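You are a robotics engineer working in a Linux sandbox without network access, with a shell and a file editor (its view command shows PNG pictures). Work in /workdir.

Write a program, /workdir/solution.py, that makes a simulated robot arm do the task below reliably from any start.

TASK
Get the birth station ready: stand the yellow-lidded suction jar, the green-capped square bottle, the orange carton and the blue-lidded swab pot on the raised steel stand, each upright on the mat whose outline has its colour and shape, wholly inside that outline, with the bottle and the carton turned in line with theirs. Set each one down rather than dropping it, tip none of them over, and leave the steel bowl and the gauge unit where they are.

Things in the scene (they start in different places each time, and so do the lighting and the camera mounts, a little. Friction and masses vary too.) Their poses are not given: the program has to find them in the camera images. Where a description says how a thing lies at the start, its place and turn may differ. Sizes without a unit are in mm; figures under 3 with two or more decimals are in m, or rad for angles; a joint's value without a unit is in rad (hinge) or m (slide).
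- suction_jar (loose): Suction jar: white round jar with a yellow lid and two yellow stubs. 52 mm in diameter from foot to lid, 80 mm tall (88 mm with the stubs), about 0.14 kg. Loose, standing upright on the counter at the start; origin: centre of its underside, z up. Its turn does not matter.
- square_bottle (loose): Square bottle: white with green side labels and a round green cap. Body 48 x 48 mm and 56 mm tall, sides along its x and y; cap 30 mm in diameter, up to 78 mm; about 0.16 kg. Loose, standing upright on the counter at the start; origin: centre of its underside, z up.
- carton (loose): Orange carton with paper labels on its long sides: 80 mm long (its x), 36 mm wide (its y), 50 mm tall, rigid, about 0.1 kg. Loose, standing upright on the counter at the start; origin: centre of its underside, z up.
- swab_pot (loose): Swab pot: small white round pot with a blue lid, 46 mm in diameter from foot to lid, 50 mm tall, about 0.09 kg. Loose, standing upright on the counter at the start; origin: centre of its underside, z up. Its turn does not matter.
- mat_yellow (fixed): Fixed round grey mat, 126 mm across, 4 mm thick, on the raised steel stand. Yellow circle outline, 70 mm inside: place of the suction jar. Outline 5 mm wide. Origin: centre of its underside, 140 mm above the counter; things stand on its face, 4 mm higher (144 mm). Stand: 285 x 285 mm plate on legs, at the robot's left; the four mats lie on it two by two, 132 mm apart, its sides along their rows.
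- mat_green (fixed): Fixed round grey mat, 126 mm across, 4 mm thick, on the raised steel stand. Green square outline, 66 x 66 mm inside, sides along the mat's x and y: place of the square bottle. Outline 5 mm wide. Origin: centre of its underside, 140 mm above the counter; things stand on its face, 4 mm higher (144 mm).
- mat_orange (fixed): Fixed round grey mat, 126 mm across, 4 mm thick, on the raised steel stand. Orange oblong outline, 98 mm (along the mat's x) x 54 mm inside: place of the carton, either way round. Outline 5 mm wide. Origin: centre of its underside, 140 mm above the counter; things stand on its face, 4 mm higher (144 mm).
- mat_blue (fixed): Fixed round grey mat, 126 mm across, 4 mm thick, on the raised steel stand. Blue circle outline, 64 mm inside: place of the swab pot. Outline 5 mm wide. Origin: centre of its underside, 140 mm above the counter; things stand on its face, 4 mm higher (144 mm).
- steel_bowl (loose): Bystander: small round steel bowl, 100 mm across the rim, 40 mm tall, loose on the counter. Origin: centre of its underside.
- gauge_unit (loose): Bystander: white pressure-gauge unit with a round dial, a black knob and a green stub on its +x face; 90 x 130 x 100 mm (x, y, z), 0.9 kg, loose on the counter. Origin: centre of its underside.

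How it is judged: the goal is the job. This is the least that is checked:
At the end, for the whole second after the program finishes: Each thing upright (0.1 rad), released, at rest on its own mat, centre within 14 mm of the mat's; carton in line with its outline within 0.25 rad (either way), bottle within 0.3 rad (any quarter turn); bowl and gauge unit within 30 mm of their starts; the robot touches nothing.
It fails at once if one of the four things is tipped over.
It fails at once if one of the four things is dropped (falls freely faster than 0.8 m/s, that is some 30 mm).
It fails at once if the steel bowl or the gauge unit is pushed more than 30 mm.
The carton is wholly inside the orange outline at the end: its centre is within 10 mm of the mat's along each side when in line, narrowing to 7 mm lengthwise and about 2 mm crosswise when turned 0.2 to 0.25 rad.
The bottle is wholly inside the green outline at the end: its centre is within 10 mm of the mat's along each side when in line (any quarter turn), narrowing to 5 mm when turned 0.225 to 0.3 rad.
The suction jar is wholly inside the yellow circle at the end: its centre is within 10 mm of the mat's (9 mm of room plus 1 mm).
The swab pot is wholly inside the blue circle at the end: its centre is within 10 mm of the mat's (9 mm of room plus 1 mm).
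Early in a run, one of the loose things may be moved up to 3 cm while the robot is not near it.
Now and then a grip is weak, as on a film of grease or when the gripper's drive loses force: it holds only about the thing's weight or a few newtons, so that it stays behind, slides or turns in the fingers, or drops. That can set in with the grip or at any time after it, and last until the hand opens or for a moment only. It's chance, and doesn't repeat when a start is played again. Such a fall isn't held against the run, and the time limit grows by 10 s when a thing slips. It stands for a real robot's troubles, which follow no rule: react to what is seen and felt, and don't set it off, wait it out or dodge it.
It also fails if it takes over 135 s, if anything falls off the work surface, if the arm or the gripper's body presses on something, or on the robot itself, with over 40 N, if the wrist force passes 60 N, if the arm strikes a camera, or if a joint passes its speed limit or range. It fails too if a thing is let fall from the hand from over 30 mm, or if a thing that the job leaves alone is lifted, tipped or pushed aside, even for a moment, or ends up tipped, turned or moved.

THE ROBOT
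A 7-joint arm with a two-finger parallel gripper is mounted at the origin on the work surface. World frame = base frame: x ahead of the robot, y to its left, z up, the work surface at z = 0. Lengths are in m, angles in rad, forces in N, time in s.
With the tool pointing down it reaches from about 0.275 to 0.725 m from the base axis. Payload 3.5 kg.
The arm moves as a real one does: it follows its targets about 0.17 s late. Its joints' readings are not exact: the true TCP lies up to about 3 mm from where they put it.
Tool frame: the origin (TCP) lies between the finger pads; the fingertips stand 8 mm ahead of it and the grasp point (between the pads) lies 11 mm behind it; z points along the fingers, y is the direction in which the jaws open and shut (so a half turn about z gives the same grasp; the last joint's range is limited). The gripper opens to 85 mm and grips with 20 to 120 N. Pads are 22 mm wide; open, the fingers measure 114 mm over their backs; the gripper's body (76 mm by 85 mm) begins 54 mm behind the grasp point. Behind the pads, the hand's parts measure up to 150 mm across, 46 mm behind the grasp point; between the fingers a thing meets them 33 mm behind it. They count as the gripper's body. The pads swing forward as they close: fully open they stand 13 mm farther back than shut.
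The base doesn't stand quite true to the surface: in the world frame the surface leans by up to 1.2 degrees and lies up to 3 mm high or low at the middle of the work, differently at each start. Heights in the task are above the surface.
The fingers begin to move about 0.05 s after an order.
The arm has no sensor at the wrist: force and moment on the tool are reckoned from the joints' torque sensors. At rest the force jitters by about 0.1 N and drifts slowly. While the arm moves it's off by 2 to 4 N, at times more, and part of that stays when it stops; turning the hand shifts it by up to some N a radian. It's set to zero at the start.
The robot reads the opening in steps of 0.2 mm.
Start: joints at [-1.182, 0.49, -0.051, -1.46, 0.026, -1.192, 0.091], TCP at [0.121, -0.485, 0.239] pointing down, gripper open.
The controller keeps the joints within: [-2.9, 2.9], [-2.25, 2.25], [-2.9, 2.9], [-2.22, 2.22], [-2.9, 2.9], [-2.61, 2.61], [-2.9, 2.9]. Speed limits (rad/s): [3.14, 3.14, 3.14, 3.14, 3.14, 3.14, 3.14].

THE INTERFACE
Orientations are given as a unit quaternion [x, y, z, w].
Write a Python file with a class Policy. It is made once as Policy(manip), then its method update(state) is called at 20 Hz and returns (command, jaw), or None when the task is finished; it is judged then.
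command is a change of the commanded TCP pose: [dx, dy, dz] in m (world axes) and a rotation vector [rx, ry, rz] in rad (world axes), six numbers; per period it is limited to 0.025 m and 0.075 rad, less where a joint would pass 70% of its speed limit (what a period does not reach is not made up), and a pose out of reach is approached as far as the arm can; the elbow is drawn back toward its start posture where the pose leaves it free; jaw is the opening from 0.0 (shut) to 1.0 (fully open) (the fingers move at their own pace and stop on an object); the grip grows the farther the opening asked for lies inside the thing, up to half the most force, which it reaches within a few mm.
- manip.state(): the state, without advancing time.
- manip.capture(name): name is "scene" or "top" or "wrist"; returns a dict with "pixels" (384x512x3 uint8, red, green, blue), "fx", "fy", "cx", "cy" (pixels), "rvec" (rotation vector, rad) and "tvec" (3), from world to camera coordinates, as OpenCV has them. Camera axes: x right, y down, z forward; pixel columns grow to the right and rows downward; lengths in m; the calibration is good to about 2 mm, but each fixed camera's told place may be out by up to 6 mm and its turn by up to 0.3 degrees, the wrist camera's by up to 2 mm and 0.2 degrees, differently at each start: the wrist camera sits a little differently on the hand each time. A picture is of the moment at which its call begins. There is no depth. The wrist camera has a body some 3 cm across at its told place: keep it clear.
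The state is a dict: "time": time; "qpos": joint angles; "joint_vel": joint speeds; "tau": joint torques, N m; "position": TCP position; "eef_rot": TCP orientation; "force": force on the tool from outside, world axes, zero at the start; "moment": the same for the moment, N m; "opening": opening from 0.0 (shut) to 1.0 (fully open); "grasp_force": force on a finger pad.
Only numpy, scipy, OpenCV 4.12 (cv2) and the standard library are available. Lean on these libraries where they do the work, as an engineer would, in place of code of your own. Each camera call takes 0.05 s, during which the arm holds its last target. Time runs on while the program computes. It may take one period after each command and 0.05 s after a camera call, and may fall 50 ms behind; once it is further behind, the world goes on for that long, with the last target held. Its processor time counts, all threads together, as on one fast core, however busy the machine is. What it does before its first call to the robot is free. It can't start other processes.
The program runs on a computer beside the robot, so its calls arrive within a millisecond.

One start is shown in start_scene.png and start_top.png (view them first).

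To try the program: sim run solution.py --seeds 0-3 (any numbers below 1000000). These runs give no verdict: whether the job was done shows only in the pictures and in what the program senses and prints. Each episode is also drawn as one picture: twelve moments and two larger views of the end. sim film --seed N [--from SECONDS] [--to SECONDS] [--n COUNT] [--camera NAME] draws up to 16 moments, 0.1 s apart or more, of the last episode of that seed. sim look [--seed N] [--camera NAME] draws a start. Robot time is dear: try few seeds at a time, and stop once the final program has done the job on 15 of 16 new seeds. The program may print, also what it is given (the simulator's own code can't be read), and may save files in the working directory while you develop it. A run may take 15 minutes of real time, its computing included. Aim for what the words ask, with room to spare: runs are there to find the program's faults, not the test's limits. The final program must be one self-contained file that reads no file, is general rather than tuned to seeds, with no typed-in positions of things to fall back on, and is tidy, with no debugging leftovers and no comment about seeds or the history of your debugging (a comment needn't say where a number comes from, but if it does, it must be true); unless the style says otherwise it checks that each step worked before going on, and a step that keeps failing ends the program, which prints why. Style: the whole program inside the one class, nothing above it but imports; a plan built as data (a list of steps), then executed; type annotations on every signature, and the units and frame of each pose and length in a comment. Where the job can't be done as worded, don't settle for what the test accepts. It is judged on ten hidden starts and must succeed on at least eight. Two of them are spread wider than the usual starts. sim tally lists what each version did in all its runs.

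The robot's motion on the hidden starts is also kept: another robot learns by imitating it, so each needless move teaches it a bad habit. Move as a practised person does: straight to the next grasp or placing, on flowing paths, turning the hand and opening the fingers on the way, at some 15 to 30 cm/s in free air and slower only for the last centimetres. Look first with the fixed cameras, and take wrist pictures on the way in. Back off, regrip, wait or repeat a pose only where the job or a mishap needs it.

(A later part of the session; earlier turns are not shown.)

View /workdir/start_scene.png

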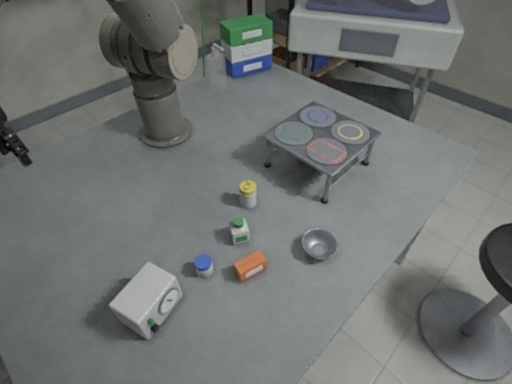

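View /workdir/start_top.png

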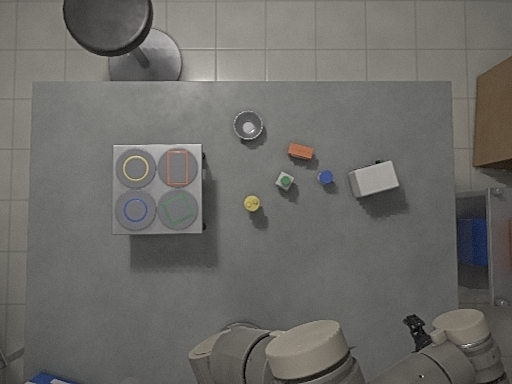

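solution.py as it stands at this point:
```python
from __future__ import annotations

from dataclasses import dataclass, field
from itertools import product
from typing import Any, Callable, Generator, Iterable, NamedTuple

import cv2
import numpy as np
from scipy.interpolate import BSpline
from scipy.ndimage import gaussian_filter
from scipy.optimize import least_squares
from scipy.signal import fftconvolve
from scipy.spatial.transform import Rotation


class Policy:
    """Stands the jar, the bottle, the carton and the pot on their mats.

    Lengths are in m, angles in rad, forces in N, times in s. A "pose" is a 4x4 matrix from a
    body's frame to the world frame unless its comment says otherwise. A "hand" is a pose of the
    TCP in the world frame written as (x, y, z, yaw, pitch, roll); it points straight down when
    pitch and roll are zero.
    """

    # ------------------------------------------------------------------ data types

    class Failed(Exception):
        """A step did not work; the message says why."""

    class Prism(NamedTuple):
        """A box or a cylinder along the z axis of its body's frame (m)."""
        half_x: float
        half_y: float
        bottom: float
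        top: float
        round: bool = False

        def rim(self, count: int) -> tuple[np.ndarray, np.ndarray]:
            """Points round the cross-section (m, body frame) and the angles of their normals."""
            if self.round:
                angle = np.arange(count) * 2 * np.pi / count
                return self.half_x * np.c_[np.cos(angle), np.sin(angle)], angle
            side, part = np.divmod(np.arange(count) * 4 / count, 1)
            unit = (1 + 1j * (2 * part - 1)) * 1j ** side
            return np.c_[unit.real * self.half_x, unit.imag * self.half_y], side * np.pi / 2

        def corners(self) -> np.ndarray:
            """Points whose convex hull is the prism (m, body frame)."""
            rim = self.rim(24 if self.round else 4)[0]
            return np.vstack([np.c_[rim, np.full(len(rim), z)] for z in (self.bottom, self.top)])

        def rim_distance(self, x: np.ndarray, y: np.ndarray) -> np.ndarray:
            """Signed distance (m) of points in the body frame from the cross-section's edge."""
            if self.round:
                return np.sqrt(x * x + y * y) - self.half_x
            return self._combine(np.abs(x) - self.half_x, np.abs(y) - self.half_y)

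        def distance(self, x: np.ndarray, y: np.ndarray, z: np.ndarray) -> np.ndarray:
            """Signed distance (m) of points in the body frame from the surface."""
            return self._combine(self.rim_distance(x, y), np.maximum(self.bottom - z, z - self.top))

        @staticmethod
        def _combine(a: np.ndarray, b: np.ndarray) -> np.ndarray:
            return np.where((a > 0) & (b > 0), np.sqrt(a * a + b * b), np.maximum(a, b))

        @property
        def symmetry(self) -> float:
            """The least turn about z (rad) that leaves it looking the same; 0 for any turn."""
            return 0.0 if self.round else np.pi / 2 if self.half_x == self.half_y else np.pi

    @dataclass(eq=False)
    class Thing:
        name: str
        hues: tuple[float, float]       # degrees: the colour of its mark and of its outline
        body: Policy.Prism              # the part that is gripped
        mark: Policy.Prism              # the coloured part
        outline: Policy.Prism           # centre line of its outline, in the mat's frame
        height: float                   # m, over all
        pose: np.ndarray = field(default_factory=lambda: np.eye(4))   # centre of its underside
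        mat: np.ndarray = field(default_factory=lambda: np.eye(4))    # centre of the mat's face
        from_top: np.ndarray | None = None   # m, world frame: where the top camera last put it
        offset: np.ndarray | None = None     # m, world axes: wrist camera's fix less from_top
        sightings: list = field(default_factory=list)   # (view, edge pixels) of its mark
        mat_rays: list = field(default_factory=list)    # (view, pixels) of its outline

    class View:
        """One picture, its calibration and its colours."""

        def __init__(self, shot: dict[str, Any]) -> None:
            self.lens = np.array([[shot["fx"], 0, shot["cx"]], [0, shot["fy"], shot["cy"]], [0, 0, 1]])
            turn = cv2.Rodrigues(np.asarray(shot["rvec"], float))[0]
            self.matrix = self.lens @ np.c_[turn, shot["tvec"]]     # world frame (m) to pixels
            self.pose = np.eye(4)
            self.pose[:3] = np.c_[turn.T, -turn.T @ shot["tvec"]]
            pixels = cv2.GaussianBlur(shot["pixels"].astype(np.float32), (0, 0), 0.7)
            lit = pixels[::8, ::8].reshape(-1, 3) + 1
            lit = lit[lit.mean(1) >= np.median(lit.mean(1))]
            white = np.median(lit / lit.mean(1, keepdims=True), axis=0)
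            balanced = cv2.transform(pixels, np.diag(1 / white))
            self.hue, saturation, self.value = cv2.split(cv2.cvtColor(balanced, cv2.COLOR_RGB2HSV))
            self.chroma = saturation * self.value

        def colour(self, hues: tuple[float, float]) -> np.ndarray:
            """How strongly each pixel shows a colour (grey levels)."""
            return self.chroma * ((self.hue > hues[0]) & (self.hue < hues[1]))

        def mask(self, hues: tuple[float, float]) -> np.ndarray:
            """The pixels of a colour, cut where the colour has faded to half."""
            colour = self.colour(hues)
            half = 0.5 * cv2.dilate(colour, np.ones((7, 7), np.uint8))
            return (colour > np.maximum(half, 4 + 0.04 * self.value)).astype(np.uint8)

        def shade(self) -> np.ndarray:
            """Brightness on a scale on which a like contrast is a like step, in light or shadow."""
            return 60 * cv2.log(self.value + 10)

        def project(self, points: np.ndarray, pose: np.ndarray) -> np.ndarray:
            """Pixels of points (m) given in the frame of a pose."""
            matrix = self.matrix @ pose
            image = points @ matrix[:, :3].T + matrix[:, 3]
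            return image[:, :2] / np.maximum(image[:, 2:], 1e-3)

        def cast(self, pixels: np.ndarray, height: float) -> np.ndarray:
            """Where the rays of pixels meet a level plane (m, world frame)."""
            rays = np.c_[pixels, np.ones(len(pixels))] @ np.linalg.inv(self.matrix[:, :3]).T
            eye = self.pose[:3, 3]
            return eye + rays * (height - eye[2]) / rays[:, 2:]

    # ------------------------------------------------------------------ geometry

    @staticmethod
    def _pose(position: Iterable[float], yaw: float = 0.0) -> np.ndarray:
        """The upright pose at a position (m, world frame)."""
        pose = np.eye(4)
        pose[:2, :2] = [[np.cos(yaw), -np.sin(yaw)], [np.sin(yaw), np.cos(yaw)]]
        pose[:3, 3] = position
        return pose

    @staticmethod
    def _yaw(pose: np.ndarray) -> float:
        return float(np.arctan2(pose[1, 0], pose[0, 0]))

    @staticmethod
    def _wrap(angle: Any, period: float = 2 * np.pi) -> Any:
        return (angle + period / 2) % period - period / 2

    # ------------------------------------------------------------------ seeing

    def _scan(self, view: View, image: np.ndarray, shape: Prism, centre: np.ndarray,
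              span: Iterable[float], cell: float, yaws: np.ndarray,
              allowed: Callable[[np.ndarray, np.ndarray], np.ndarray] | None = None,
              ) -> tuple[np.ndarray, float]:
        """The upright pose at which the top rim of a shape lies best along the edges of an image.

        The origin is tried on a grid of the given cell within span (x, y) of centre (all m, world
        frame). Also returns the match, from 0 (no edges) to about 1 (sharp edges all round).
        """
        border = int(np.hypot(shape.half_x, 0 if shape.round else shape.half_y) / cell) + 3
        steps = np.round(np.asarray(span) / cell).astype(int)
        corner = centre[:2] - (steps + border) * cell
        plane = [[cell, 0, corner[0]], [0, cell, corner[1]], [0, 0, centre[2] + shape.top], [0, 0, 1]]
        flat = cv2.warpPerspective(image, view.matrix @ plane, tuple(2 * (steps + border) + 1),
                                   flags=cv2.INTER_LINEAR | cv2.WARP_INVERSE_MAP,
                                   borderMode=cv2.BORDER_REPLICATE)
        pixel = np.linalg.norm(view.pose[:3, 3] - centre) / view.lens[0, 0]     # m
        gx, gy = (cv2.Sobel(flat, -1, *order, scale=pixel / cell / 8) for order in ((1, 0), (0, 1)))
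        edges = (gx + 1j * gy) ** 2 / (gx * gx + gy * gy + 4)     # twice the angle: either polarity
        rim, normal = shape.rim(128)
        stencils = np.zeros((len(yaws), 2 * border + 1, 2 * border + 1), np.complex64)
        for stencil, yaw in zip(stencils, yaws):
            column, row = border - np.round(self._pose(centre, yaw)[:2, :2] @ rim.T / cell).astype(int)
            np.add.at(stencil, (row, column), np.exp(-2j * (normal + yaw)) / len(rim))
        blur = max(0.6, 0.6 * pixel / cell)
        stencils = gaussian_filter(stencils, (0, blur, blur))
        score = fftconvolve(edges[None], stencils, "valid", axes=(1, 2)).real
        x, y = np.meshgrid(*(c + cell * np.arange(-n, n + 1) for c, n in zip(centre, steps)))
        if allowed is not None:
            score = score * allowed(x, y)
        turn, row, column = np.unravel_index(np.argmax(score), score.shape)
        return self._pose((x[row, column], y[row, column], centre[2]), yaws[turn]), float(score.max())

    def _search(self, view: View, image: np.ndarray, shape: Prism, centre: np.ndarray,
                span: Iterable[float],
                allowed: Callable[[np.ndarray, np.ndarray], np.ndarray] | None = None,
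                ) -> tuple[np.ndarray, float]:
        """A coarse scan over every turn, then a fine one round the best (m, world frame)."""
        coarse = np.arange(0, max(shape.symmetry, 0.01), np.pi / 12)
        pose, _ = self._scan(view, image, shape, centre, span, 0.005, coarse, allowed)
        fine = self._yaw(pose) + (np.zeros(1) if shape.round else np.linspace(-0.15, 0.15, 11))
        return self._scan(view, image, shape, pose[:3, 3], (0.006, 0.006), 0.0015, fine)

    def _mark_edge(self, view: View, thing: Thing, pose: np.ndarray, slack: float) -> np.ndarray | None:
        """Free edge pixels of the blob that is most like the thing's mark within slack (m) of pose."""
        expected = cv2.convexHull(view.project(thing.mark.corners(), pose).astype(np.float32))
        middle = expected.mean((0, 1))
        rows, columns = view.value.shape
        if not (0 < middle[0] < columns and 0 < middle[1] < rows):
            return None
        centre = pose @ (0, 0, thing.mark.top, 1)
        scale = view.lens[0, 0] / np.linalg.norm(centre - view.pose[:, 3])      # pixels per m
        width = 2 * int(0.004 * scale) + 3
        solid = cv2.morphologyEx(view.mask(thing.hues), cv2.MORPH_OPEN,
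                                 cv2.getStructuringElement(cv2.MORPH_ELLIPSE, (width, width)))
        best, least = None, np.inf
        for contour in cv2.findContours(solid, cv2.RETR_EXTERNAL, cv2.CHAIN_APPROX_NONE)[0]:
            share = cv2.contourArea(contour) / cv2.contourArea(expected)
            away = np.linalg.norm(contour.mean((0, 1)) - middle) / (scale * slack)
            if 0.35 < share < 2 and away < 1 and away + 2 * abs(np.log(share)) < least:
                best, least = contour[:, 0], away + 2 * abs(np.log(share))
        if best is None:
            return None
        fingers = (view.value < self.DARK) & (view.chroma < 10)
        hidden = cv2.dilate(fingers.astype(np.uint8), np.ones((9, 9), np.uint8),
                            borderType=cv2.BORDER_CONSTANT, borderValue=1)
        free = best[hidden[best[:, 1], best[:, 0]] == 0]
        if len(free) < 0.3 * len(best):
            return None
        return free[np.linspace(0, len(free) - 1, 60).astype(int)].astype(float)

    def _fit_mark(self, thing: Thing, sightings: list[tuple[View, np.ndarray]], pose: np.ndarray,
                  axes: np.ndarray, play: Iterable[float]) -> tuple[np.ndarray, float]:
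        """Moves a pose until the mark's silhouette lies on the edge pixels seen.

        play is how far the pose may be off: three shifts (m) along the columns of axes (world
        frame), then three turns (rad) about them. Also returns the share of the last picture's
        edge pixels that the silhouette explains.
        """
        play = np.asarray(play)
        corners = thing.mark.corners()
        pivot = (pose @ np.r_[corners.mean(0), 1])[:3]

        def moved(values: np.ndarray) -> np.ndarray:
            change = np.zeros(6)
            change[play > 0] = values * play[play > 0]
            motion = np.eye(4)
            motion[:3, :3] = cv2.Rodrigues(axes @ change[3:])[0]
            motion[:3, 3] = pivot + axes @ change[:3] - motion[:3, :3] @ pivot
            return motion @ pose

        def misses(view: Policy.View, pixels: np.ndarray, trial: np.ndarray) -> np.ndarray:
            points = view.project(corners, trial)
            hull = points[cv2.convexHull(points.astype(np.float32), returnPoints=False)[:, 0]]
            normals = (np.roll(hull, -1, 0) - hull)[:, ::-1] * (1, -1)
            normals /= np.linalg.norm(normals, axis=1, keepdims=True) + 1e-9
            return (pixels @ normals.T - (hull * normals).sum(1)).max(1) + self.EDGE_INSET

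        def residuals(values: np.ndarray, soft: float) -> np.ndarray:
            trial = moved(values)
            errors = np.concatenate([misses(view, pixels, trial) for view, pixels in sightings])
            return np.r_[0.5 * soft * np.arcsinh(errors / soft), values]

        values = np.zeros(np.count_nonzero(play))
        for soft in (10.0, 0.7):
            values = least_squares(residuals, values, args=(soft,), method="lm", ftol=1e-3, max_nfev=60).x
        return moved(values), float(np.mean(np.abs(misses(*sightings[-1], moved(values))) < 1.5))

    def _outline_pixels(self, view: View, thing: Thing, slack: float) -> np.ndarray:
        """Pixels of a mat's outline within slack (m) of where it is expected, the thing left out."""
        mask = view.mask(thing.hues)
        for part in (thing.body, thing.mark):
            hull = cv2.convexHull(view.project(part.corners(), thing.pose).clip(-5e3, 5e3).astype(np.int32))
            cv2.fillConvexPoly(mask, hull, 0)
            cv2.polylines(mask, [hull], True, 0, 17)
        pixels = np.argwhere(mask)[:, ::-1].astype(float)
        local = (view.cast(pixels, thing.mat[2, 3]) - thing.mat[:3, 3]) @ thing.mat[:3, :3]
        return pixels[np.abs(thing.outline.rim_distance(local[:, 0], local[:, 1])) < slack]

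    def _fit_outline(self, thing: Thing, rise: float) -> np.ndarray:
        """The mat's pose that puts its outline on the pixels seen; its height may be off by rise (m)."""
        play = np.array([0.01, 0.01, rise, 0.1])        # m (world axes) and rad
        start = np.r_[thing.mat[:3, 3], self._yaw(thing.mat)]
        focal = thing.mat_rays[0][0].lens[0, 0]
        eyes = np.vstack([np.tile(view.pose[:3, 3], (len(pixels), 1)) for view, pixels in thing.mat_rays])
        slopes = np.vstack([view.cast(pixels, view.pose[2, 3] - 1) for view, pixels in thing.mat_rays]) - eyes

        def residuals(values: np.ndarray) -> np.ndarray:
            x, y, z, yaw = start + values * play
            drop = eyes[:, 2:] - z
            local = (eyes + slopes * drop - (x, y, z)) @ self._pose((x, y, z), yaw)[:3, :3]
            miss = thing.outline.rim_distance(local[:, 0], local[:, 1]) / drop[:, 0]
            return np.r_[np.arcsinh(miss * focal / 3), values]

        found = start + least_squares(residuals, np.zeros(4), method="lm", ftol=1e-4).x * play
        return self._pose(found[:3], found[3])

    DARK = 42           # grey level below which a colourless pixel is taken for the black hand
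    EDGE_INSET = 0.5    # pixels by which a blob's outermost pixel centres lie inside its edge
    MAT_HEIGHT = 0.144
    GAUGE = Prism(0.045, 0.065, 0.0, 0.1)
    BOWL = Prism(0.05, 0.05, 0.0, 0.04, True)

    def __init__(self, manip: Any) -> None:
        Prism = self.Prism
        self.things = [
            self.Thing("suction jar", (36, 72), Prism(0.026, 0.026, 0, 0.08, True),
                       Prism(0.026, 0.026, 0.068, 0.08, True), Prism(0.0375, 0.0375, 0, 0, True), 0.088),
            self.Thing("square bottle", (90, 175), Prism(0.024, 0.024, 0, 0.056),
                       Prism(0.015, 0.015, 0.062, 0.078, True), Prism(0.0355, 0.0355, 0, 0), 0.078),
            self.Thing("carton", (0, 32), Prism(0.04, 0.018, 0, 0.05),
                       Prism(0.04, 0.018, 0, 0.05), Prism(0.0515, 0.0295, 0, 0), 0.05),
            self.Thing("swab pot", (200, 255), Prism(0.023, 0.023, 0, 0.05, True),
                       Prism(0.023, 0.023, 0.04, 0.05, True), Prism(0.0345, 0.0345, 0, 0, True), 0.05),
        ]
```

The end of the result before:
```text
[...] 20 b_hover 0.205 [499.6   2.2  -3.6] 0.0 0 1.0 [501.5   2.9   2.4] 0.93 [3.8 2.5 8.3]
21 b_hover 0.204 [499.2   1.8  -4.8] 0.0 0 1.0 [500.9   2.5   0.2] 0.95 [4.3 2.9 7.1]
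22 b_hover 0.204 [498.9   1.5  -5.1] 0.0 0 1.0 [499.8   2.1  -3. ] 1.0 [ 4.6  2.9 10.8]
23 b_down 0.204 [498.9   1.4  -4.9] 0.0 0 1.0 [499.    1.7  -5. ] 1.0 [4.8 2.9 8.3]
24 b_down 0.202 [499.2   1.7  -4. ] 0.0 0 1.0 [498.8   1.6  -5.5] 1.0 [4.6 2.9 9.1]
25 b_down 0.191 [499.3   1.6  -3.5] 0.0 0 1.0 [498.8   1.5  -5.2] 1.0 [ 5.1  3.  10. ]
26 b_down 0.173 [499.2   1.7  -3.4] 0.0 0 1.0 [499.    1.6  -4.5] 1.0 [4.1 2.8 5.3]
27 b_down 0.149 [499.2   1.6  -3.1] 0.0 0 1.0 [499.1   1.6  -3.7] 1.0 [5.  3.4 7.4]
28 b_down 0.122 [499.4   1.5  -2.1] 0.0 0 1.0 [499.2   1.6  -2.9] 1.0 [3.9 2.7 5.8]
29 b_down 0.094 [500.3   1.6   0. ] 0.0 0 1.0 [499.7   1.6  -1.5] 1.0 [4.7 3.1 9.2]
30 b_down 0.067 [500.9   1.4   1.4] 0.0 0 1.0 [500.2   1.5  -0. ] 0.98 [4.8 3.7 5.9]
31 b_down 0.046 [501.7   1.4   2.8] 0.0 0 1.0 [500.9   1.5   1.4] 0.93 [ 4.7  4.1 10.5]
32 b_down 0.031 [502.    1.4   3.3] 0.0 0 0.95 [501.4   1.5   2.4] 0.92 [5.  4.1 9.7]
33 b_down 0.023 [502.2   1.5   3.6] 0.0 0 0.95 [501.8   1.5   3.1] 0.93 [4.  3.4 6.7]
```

```bash
cd /workdir; cat > t3.py <<'E'
import pickle,glob,cv2,numpy as np,time
from solution import Policy
from scipy.optimize import least_squares
np.set_printoptions(precision=1,suppress=True,linewidth=200)
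P=[pickle.load(open(f,'rb')) for f in sorted(glob.glob('data/p2/*.pkl'))]
init={'b':(.502,.002,0,0),'y':(.547,-.116,0,0),'o':(.582,-.317,0,1.23),'g':(.651,-.171,0,0)}
for fr in (.5,.3):
  def mask(self,hues):
    c=self.colour(hues); return (c>np.maximum(fr*cv2.dilate(c,np.ones((7,7),np.uint8)),4+.04*self.value)).astype(np.uint8)
  Policy.View.mask=mask
  p=Policy(None); T=dict(zip('ygob',p.things))
  for k,t in T.items():
    pose=p._pose(init[k][:3],init[k][3]); S=[]
    for i,(tag,c,st,sh) in enumerate(P):
        if c=='wrist' and tag[0]==k and tag[2:] in('hover','down'):
            v=p.View(sh); e=p._mark_edge(v,t,pose,.05)
            if e is not None: S.append((v,e))
    def res(x):
        m=t.mark; sh=Policy.Prism(m.half_x+x[4]/1e3,m.half_y+x[4]/1e3,m.bottom+x[5]/1e3,m.top,m.round); tr=p._pose(pose[:3,3]+x[:3]/1e3,init[k][3]+x[3]/100); o=[]
        for v,px in S:
            pts=v.project(sh.corners(),tr); hull=pts[cv2.convexHull(pts.astype(np.float32),returnPoints=False)[:,0]]
            n=(np.roll(hull,-1,0)-hull)[:,::-1]*(1,-1); n/=np.linalg.norm(n,axis=1,keepdims=True)
            o.append((px@n.T-(hull*n).sum(1)).max(1)+x[6])
        return np.r_[np.concatenate(o),x[3]*.01]
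    r=least_squares(res,np.zeros(7),loss='cauchy',f_scale=.7)
    print(fr,k,'pos',pose[:3,3]*1e3+r.x[:3],'dr %.2f dbottom %.1f inset %.2f'%tuple(r.x[4:]),np.median(np.abs(r.fun)).round(2))
E
OMP_NUM_THREADS=1 python3 t3.py
python3 - <<'E'
import pickle,cv2,numpy as np,glob
fs=sorted(glob.glob('/workdir/data/p2/*.pkl'))
cv2.imwrite('/workdir/z.png',np.hstack([cv2.resize(pickle.load(open(fs[i],'rb'))[3]['pixels'][160:340,180:340,::-1],None,fx=3,fy=3,interpolation=cv2.INTER_CUBIC) for i in (33,91,230,221)]))
E
```

View /workdir/z.png

```text
0.5 y pos [ 547.  -116.     2.7] dr -0.04 dbottom -3.2 inset 1.15 0.37
0.5 g pos [ 651.9 -170.7    2.3] dr -0.00 dbottom -0.7 inset 1.86 0.44
0.5 o pos [ 581.4 -317.6    0.7] dr 0.35 dbottom 0.7 inset 0.77 0.55
0.5 b pos [502.2   1.8   4.4] dr -0.13 dbottom 4.1 inset 0.87 0.39
0.3 y pos [ 547.2 -116.     2.8] dr -0.09 dbottom -3.6 inset -0.14 0.34
0.3 g pos [ 652.  -170.6    2.6] dr -0.34 dbottom 0.0 inset 0.31 0.4
0.3 o pos [ 581.2 -317.6    0.4] dr 0.57 dbottom 0.3 inset -0.38 0.59
0.3 b pos [502.2   1.8   4.3] dr 0.04 dbottom 3.2 inset -0.11 0.41
```

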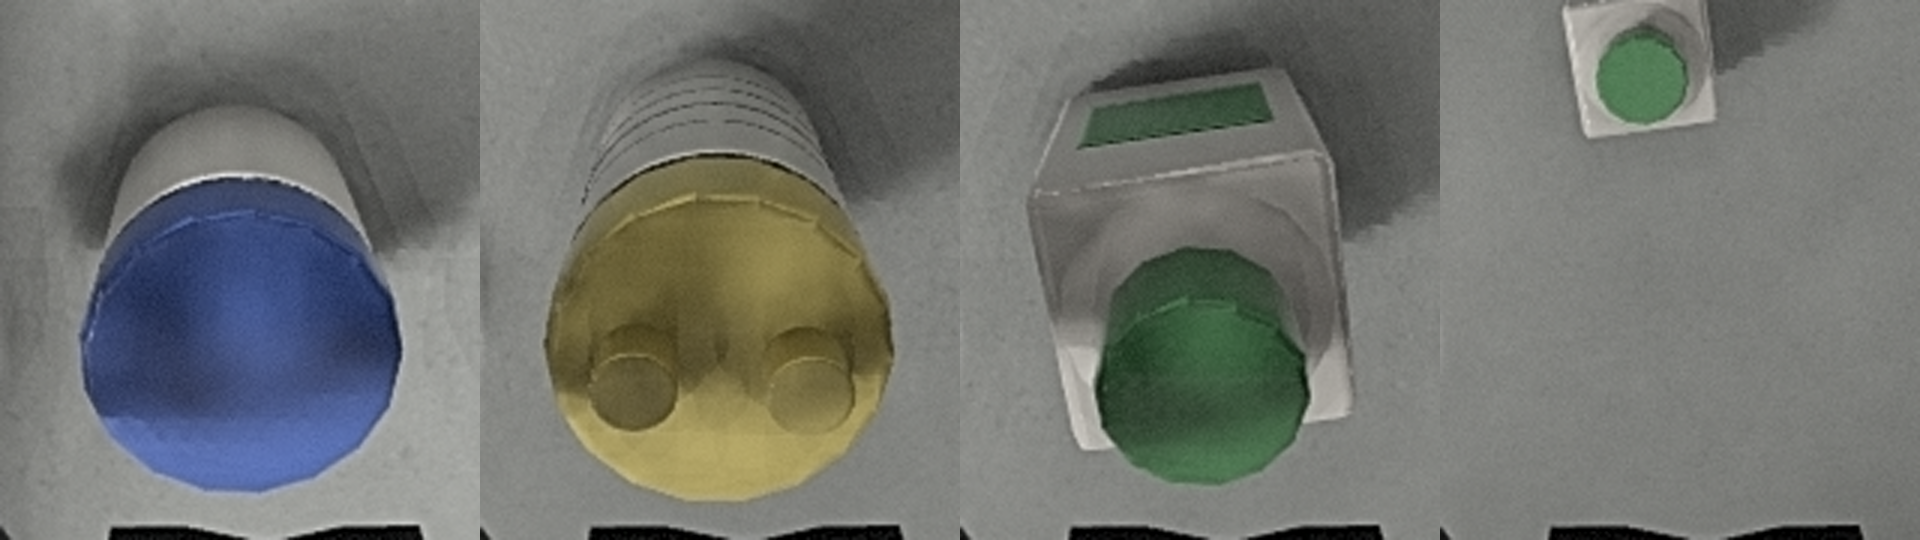

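```bash
cd /workdir; python3 - <<'E'
s=open('solution.py').read()
s=s.replace("cut where the colour has faded to half","cut where the colour has faded to a third or so").replace("half = 0.5 * cv2","faded = 0.3 * cv2").replace("np.maximum(half, 4","np.maximum(faded, 4").replace(" + self.EDGE_INSET","").replace("    EDGE_INSET = 0.5    # pixels by which a blob's outermost pixel centres lie inside its edge\n","")
open('solution.py','w').write(s)
E
cat > t4.py <<'E'
import pickle,glob,cv2,numpy as np,time
from solution import Policy
from scipy.spatial.transform import Rotation as Ro
np.set_printoptions(precision=1,suppress=True,linewidth=200)
P=[pickle.load(open(f,'rb')) for f in sorted(glob.glob('data/p2/*.pkl'))]
init={'b':(.502,.002,0.004,0),'y':(.547,-.116,0.003,0),'o':(.582,-.317,0,1.23),'g':(.652,-.171,0.002,0)}
p=Policy(None); T=dict(zip('ygob',p.things))
for k,t in T.items():
  m0=t.mark
  for db in (-4,-2,0,2) if k!='o' else (0,):
    t.mark=m0._replace(bottom=m0.bottom+db/1e3); pose=p._pose(init[k][:3],init[k][3]); W=[];H=[]
    for i,(tag,c,st,sh) in enumerate(P):
        if c!='wrist' or tag[0]!=k: continue
        tool=np.eye(4); tool[:3,:3]=Ro.from_quat(st['eef_rot']).as_matrix(); tool[:3,3]=st['position']
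        if tag[2:]=='down':
            v=p.View(sh); e=p._mark_edge(v,t,pose,.05); W.append(p._fit_mark(t,[(v,e)],pose,np.eye(3),(.02,.02,.01,0,0,0 if t.mark.round else .2))[0][:3,3]*1000); held=np.linalg.inv(tool)@pose
        elif tag[2:]=='close' or k!='b' and tag[2:] in('lift','carry'):
            v=p.View(sh); e=p._mark_edge(v,t,tool@held,.03); a,q=p._fit_mark(t,[(v,e)],tool@held,tool[:3,:3],(.01,.003,.01,0,.2,0)); h=np.linalg.inv(tool)@a
            H.append(np.r_[(h[:3,3]-held[:3,3])*1000,Ro.from_matrix(h[:3,:3]@held[:3,:3].T).as_rotvec(degrees=True)[1]])
    print(k,db,'far',W[0],'mid',W[5],'near',W[-1],'hand',np.mean(H,0),np.std(H,0))
E
OMP_NUM_THREADS=1 python3 t4.py
```

```text
y -4 far [ 546.6 -115.9    2.7] mid [ 547.3 -116.     2.9] near [ 547.1 -116.3    2.5] hand [-1.9  1.8  0.7 -1.8] [0.9 0.1 0.2 0.7]
y -2 far [ 547.1 -115.9    3.6] mid [ 547.8 -115.9    3.6] near [ 547.8 -116.2    3.2] hand [-3.   1.8  0.1 -3.2] [0.9 0.1 0.2 0.7]
y 0 far [ 547.6 -115.9    4.5] mid [ 548.3 -115.9    4.3] near [ 548.6 -116.1    3.9] hand [-4.1  1.8 -0.4 -4.6] [0.9 0.1 0.2 0.7]
y 2 far [ 548.  -115.8    5.3] mid [ 548.8 -115.9    4.9] near [ 549.5 -116.     4.8] hand [-5.2  1.7 -0.9 -5.9] [0.9 0.1 0.2 0.7]
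g -4 far [ 648.1 -169.9   -8.8] mid [ 647.3 -170.4   -7.4] near [ 647.  -171.    -3.5] hand [-16.7   1.    1.3 -12.4] [0.6 0.1 0.7 0.8]
g -2 far [ 648.6 -170.    -7.7] mid [ 648.2 -170.5   -5.6] near [ 648.4 -170.9   -2. ] hand [-12.9   1.    2.   -9.2] [1.  0.1 0.7 1.1]
g 0 far [ 649.1 -170.    -6.5] mid [ 649.2 -170.5   -4. ] near [ 649.9 -170.9   -0.6] hand [-9.1  0.9  1.8 -6.6] [0.5 0.1 0.3 0.5]
g 2 far [ 649.7 -170.1   -5.2] mid [ 650.1 -170.5   -2.3] near [ 651.4 -170.9    1. ] hand [-7.9  0.9  0.8 -6.5] [0.4 0.  0.2 0.3]
o 0 far [ 582.  -314.3   11.7] mid [ 582.2 -314.9    7.3] near [ 582.3 -316.3    3.6] hand [ 0.3 -0.6 -2.6  1.7] [0.3 0.1 0.3 0.5]
b -4 far [500.6   1.8   1.8] mid [500.4   1.6   1.4] near [501.5   1.5   3.6] hand [-1.5  2.2  0.7 -0. ] [0. 0. 0. 0.]
b -2 far [501.    1.8   2.9] mid [501.    1.6   2.5] near [502.4   1.5   4.4] hand [-1.6  2.2 -0.1 -1.4] [0. 0. 0. 0.]
b 0 far [501.5   1.9   4. ] mid [501.6   1.6   3.6] near [503.2   1.5   5.2] hand [-1.8  2.1 -0.8 -2.9] [0. 0. 0. 0.]
b 2 far [502.    1.9   5. ] mid [502.2   1.7   4.6] near [504.2   1.6   6.1] hand [-2.2  2.  -1.4 -4.3] [0. 0. 0. 0.]
```

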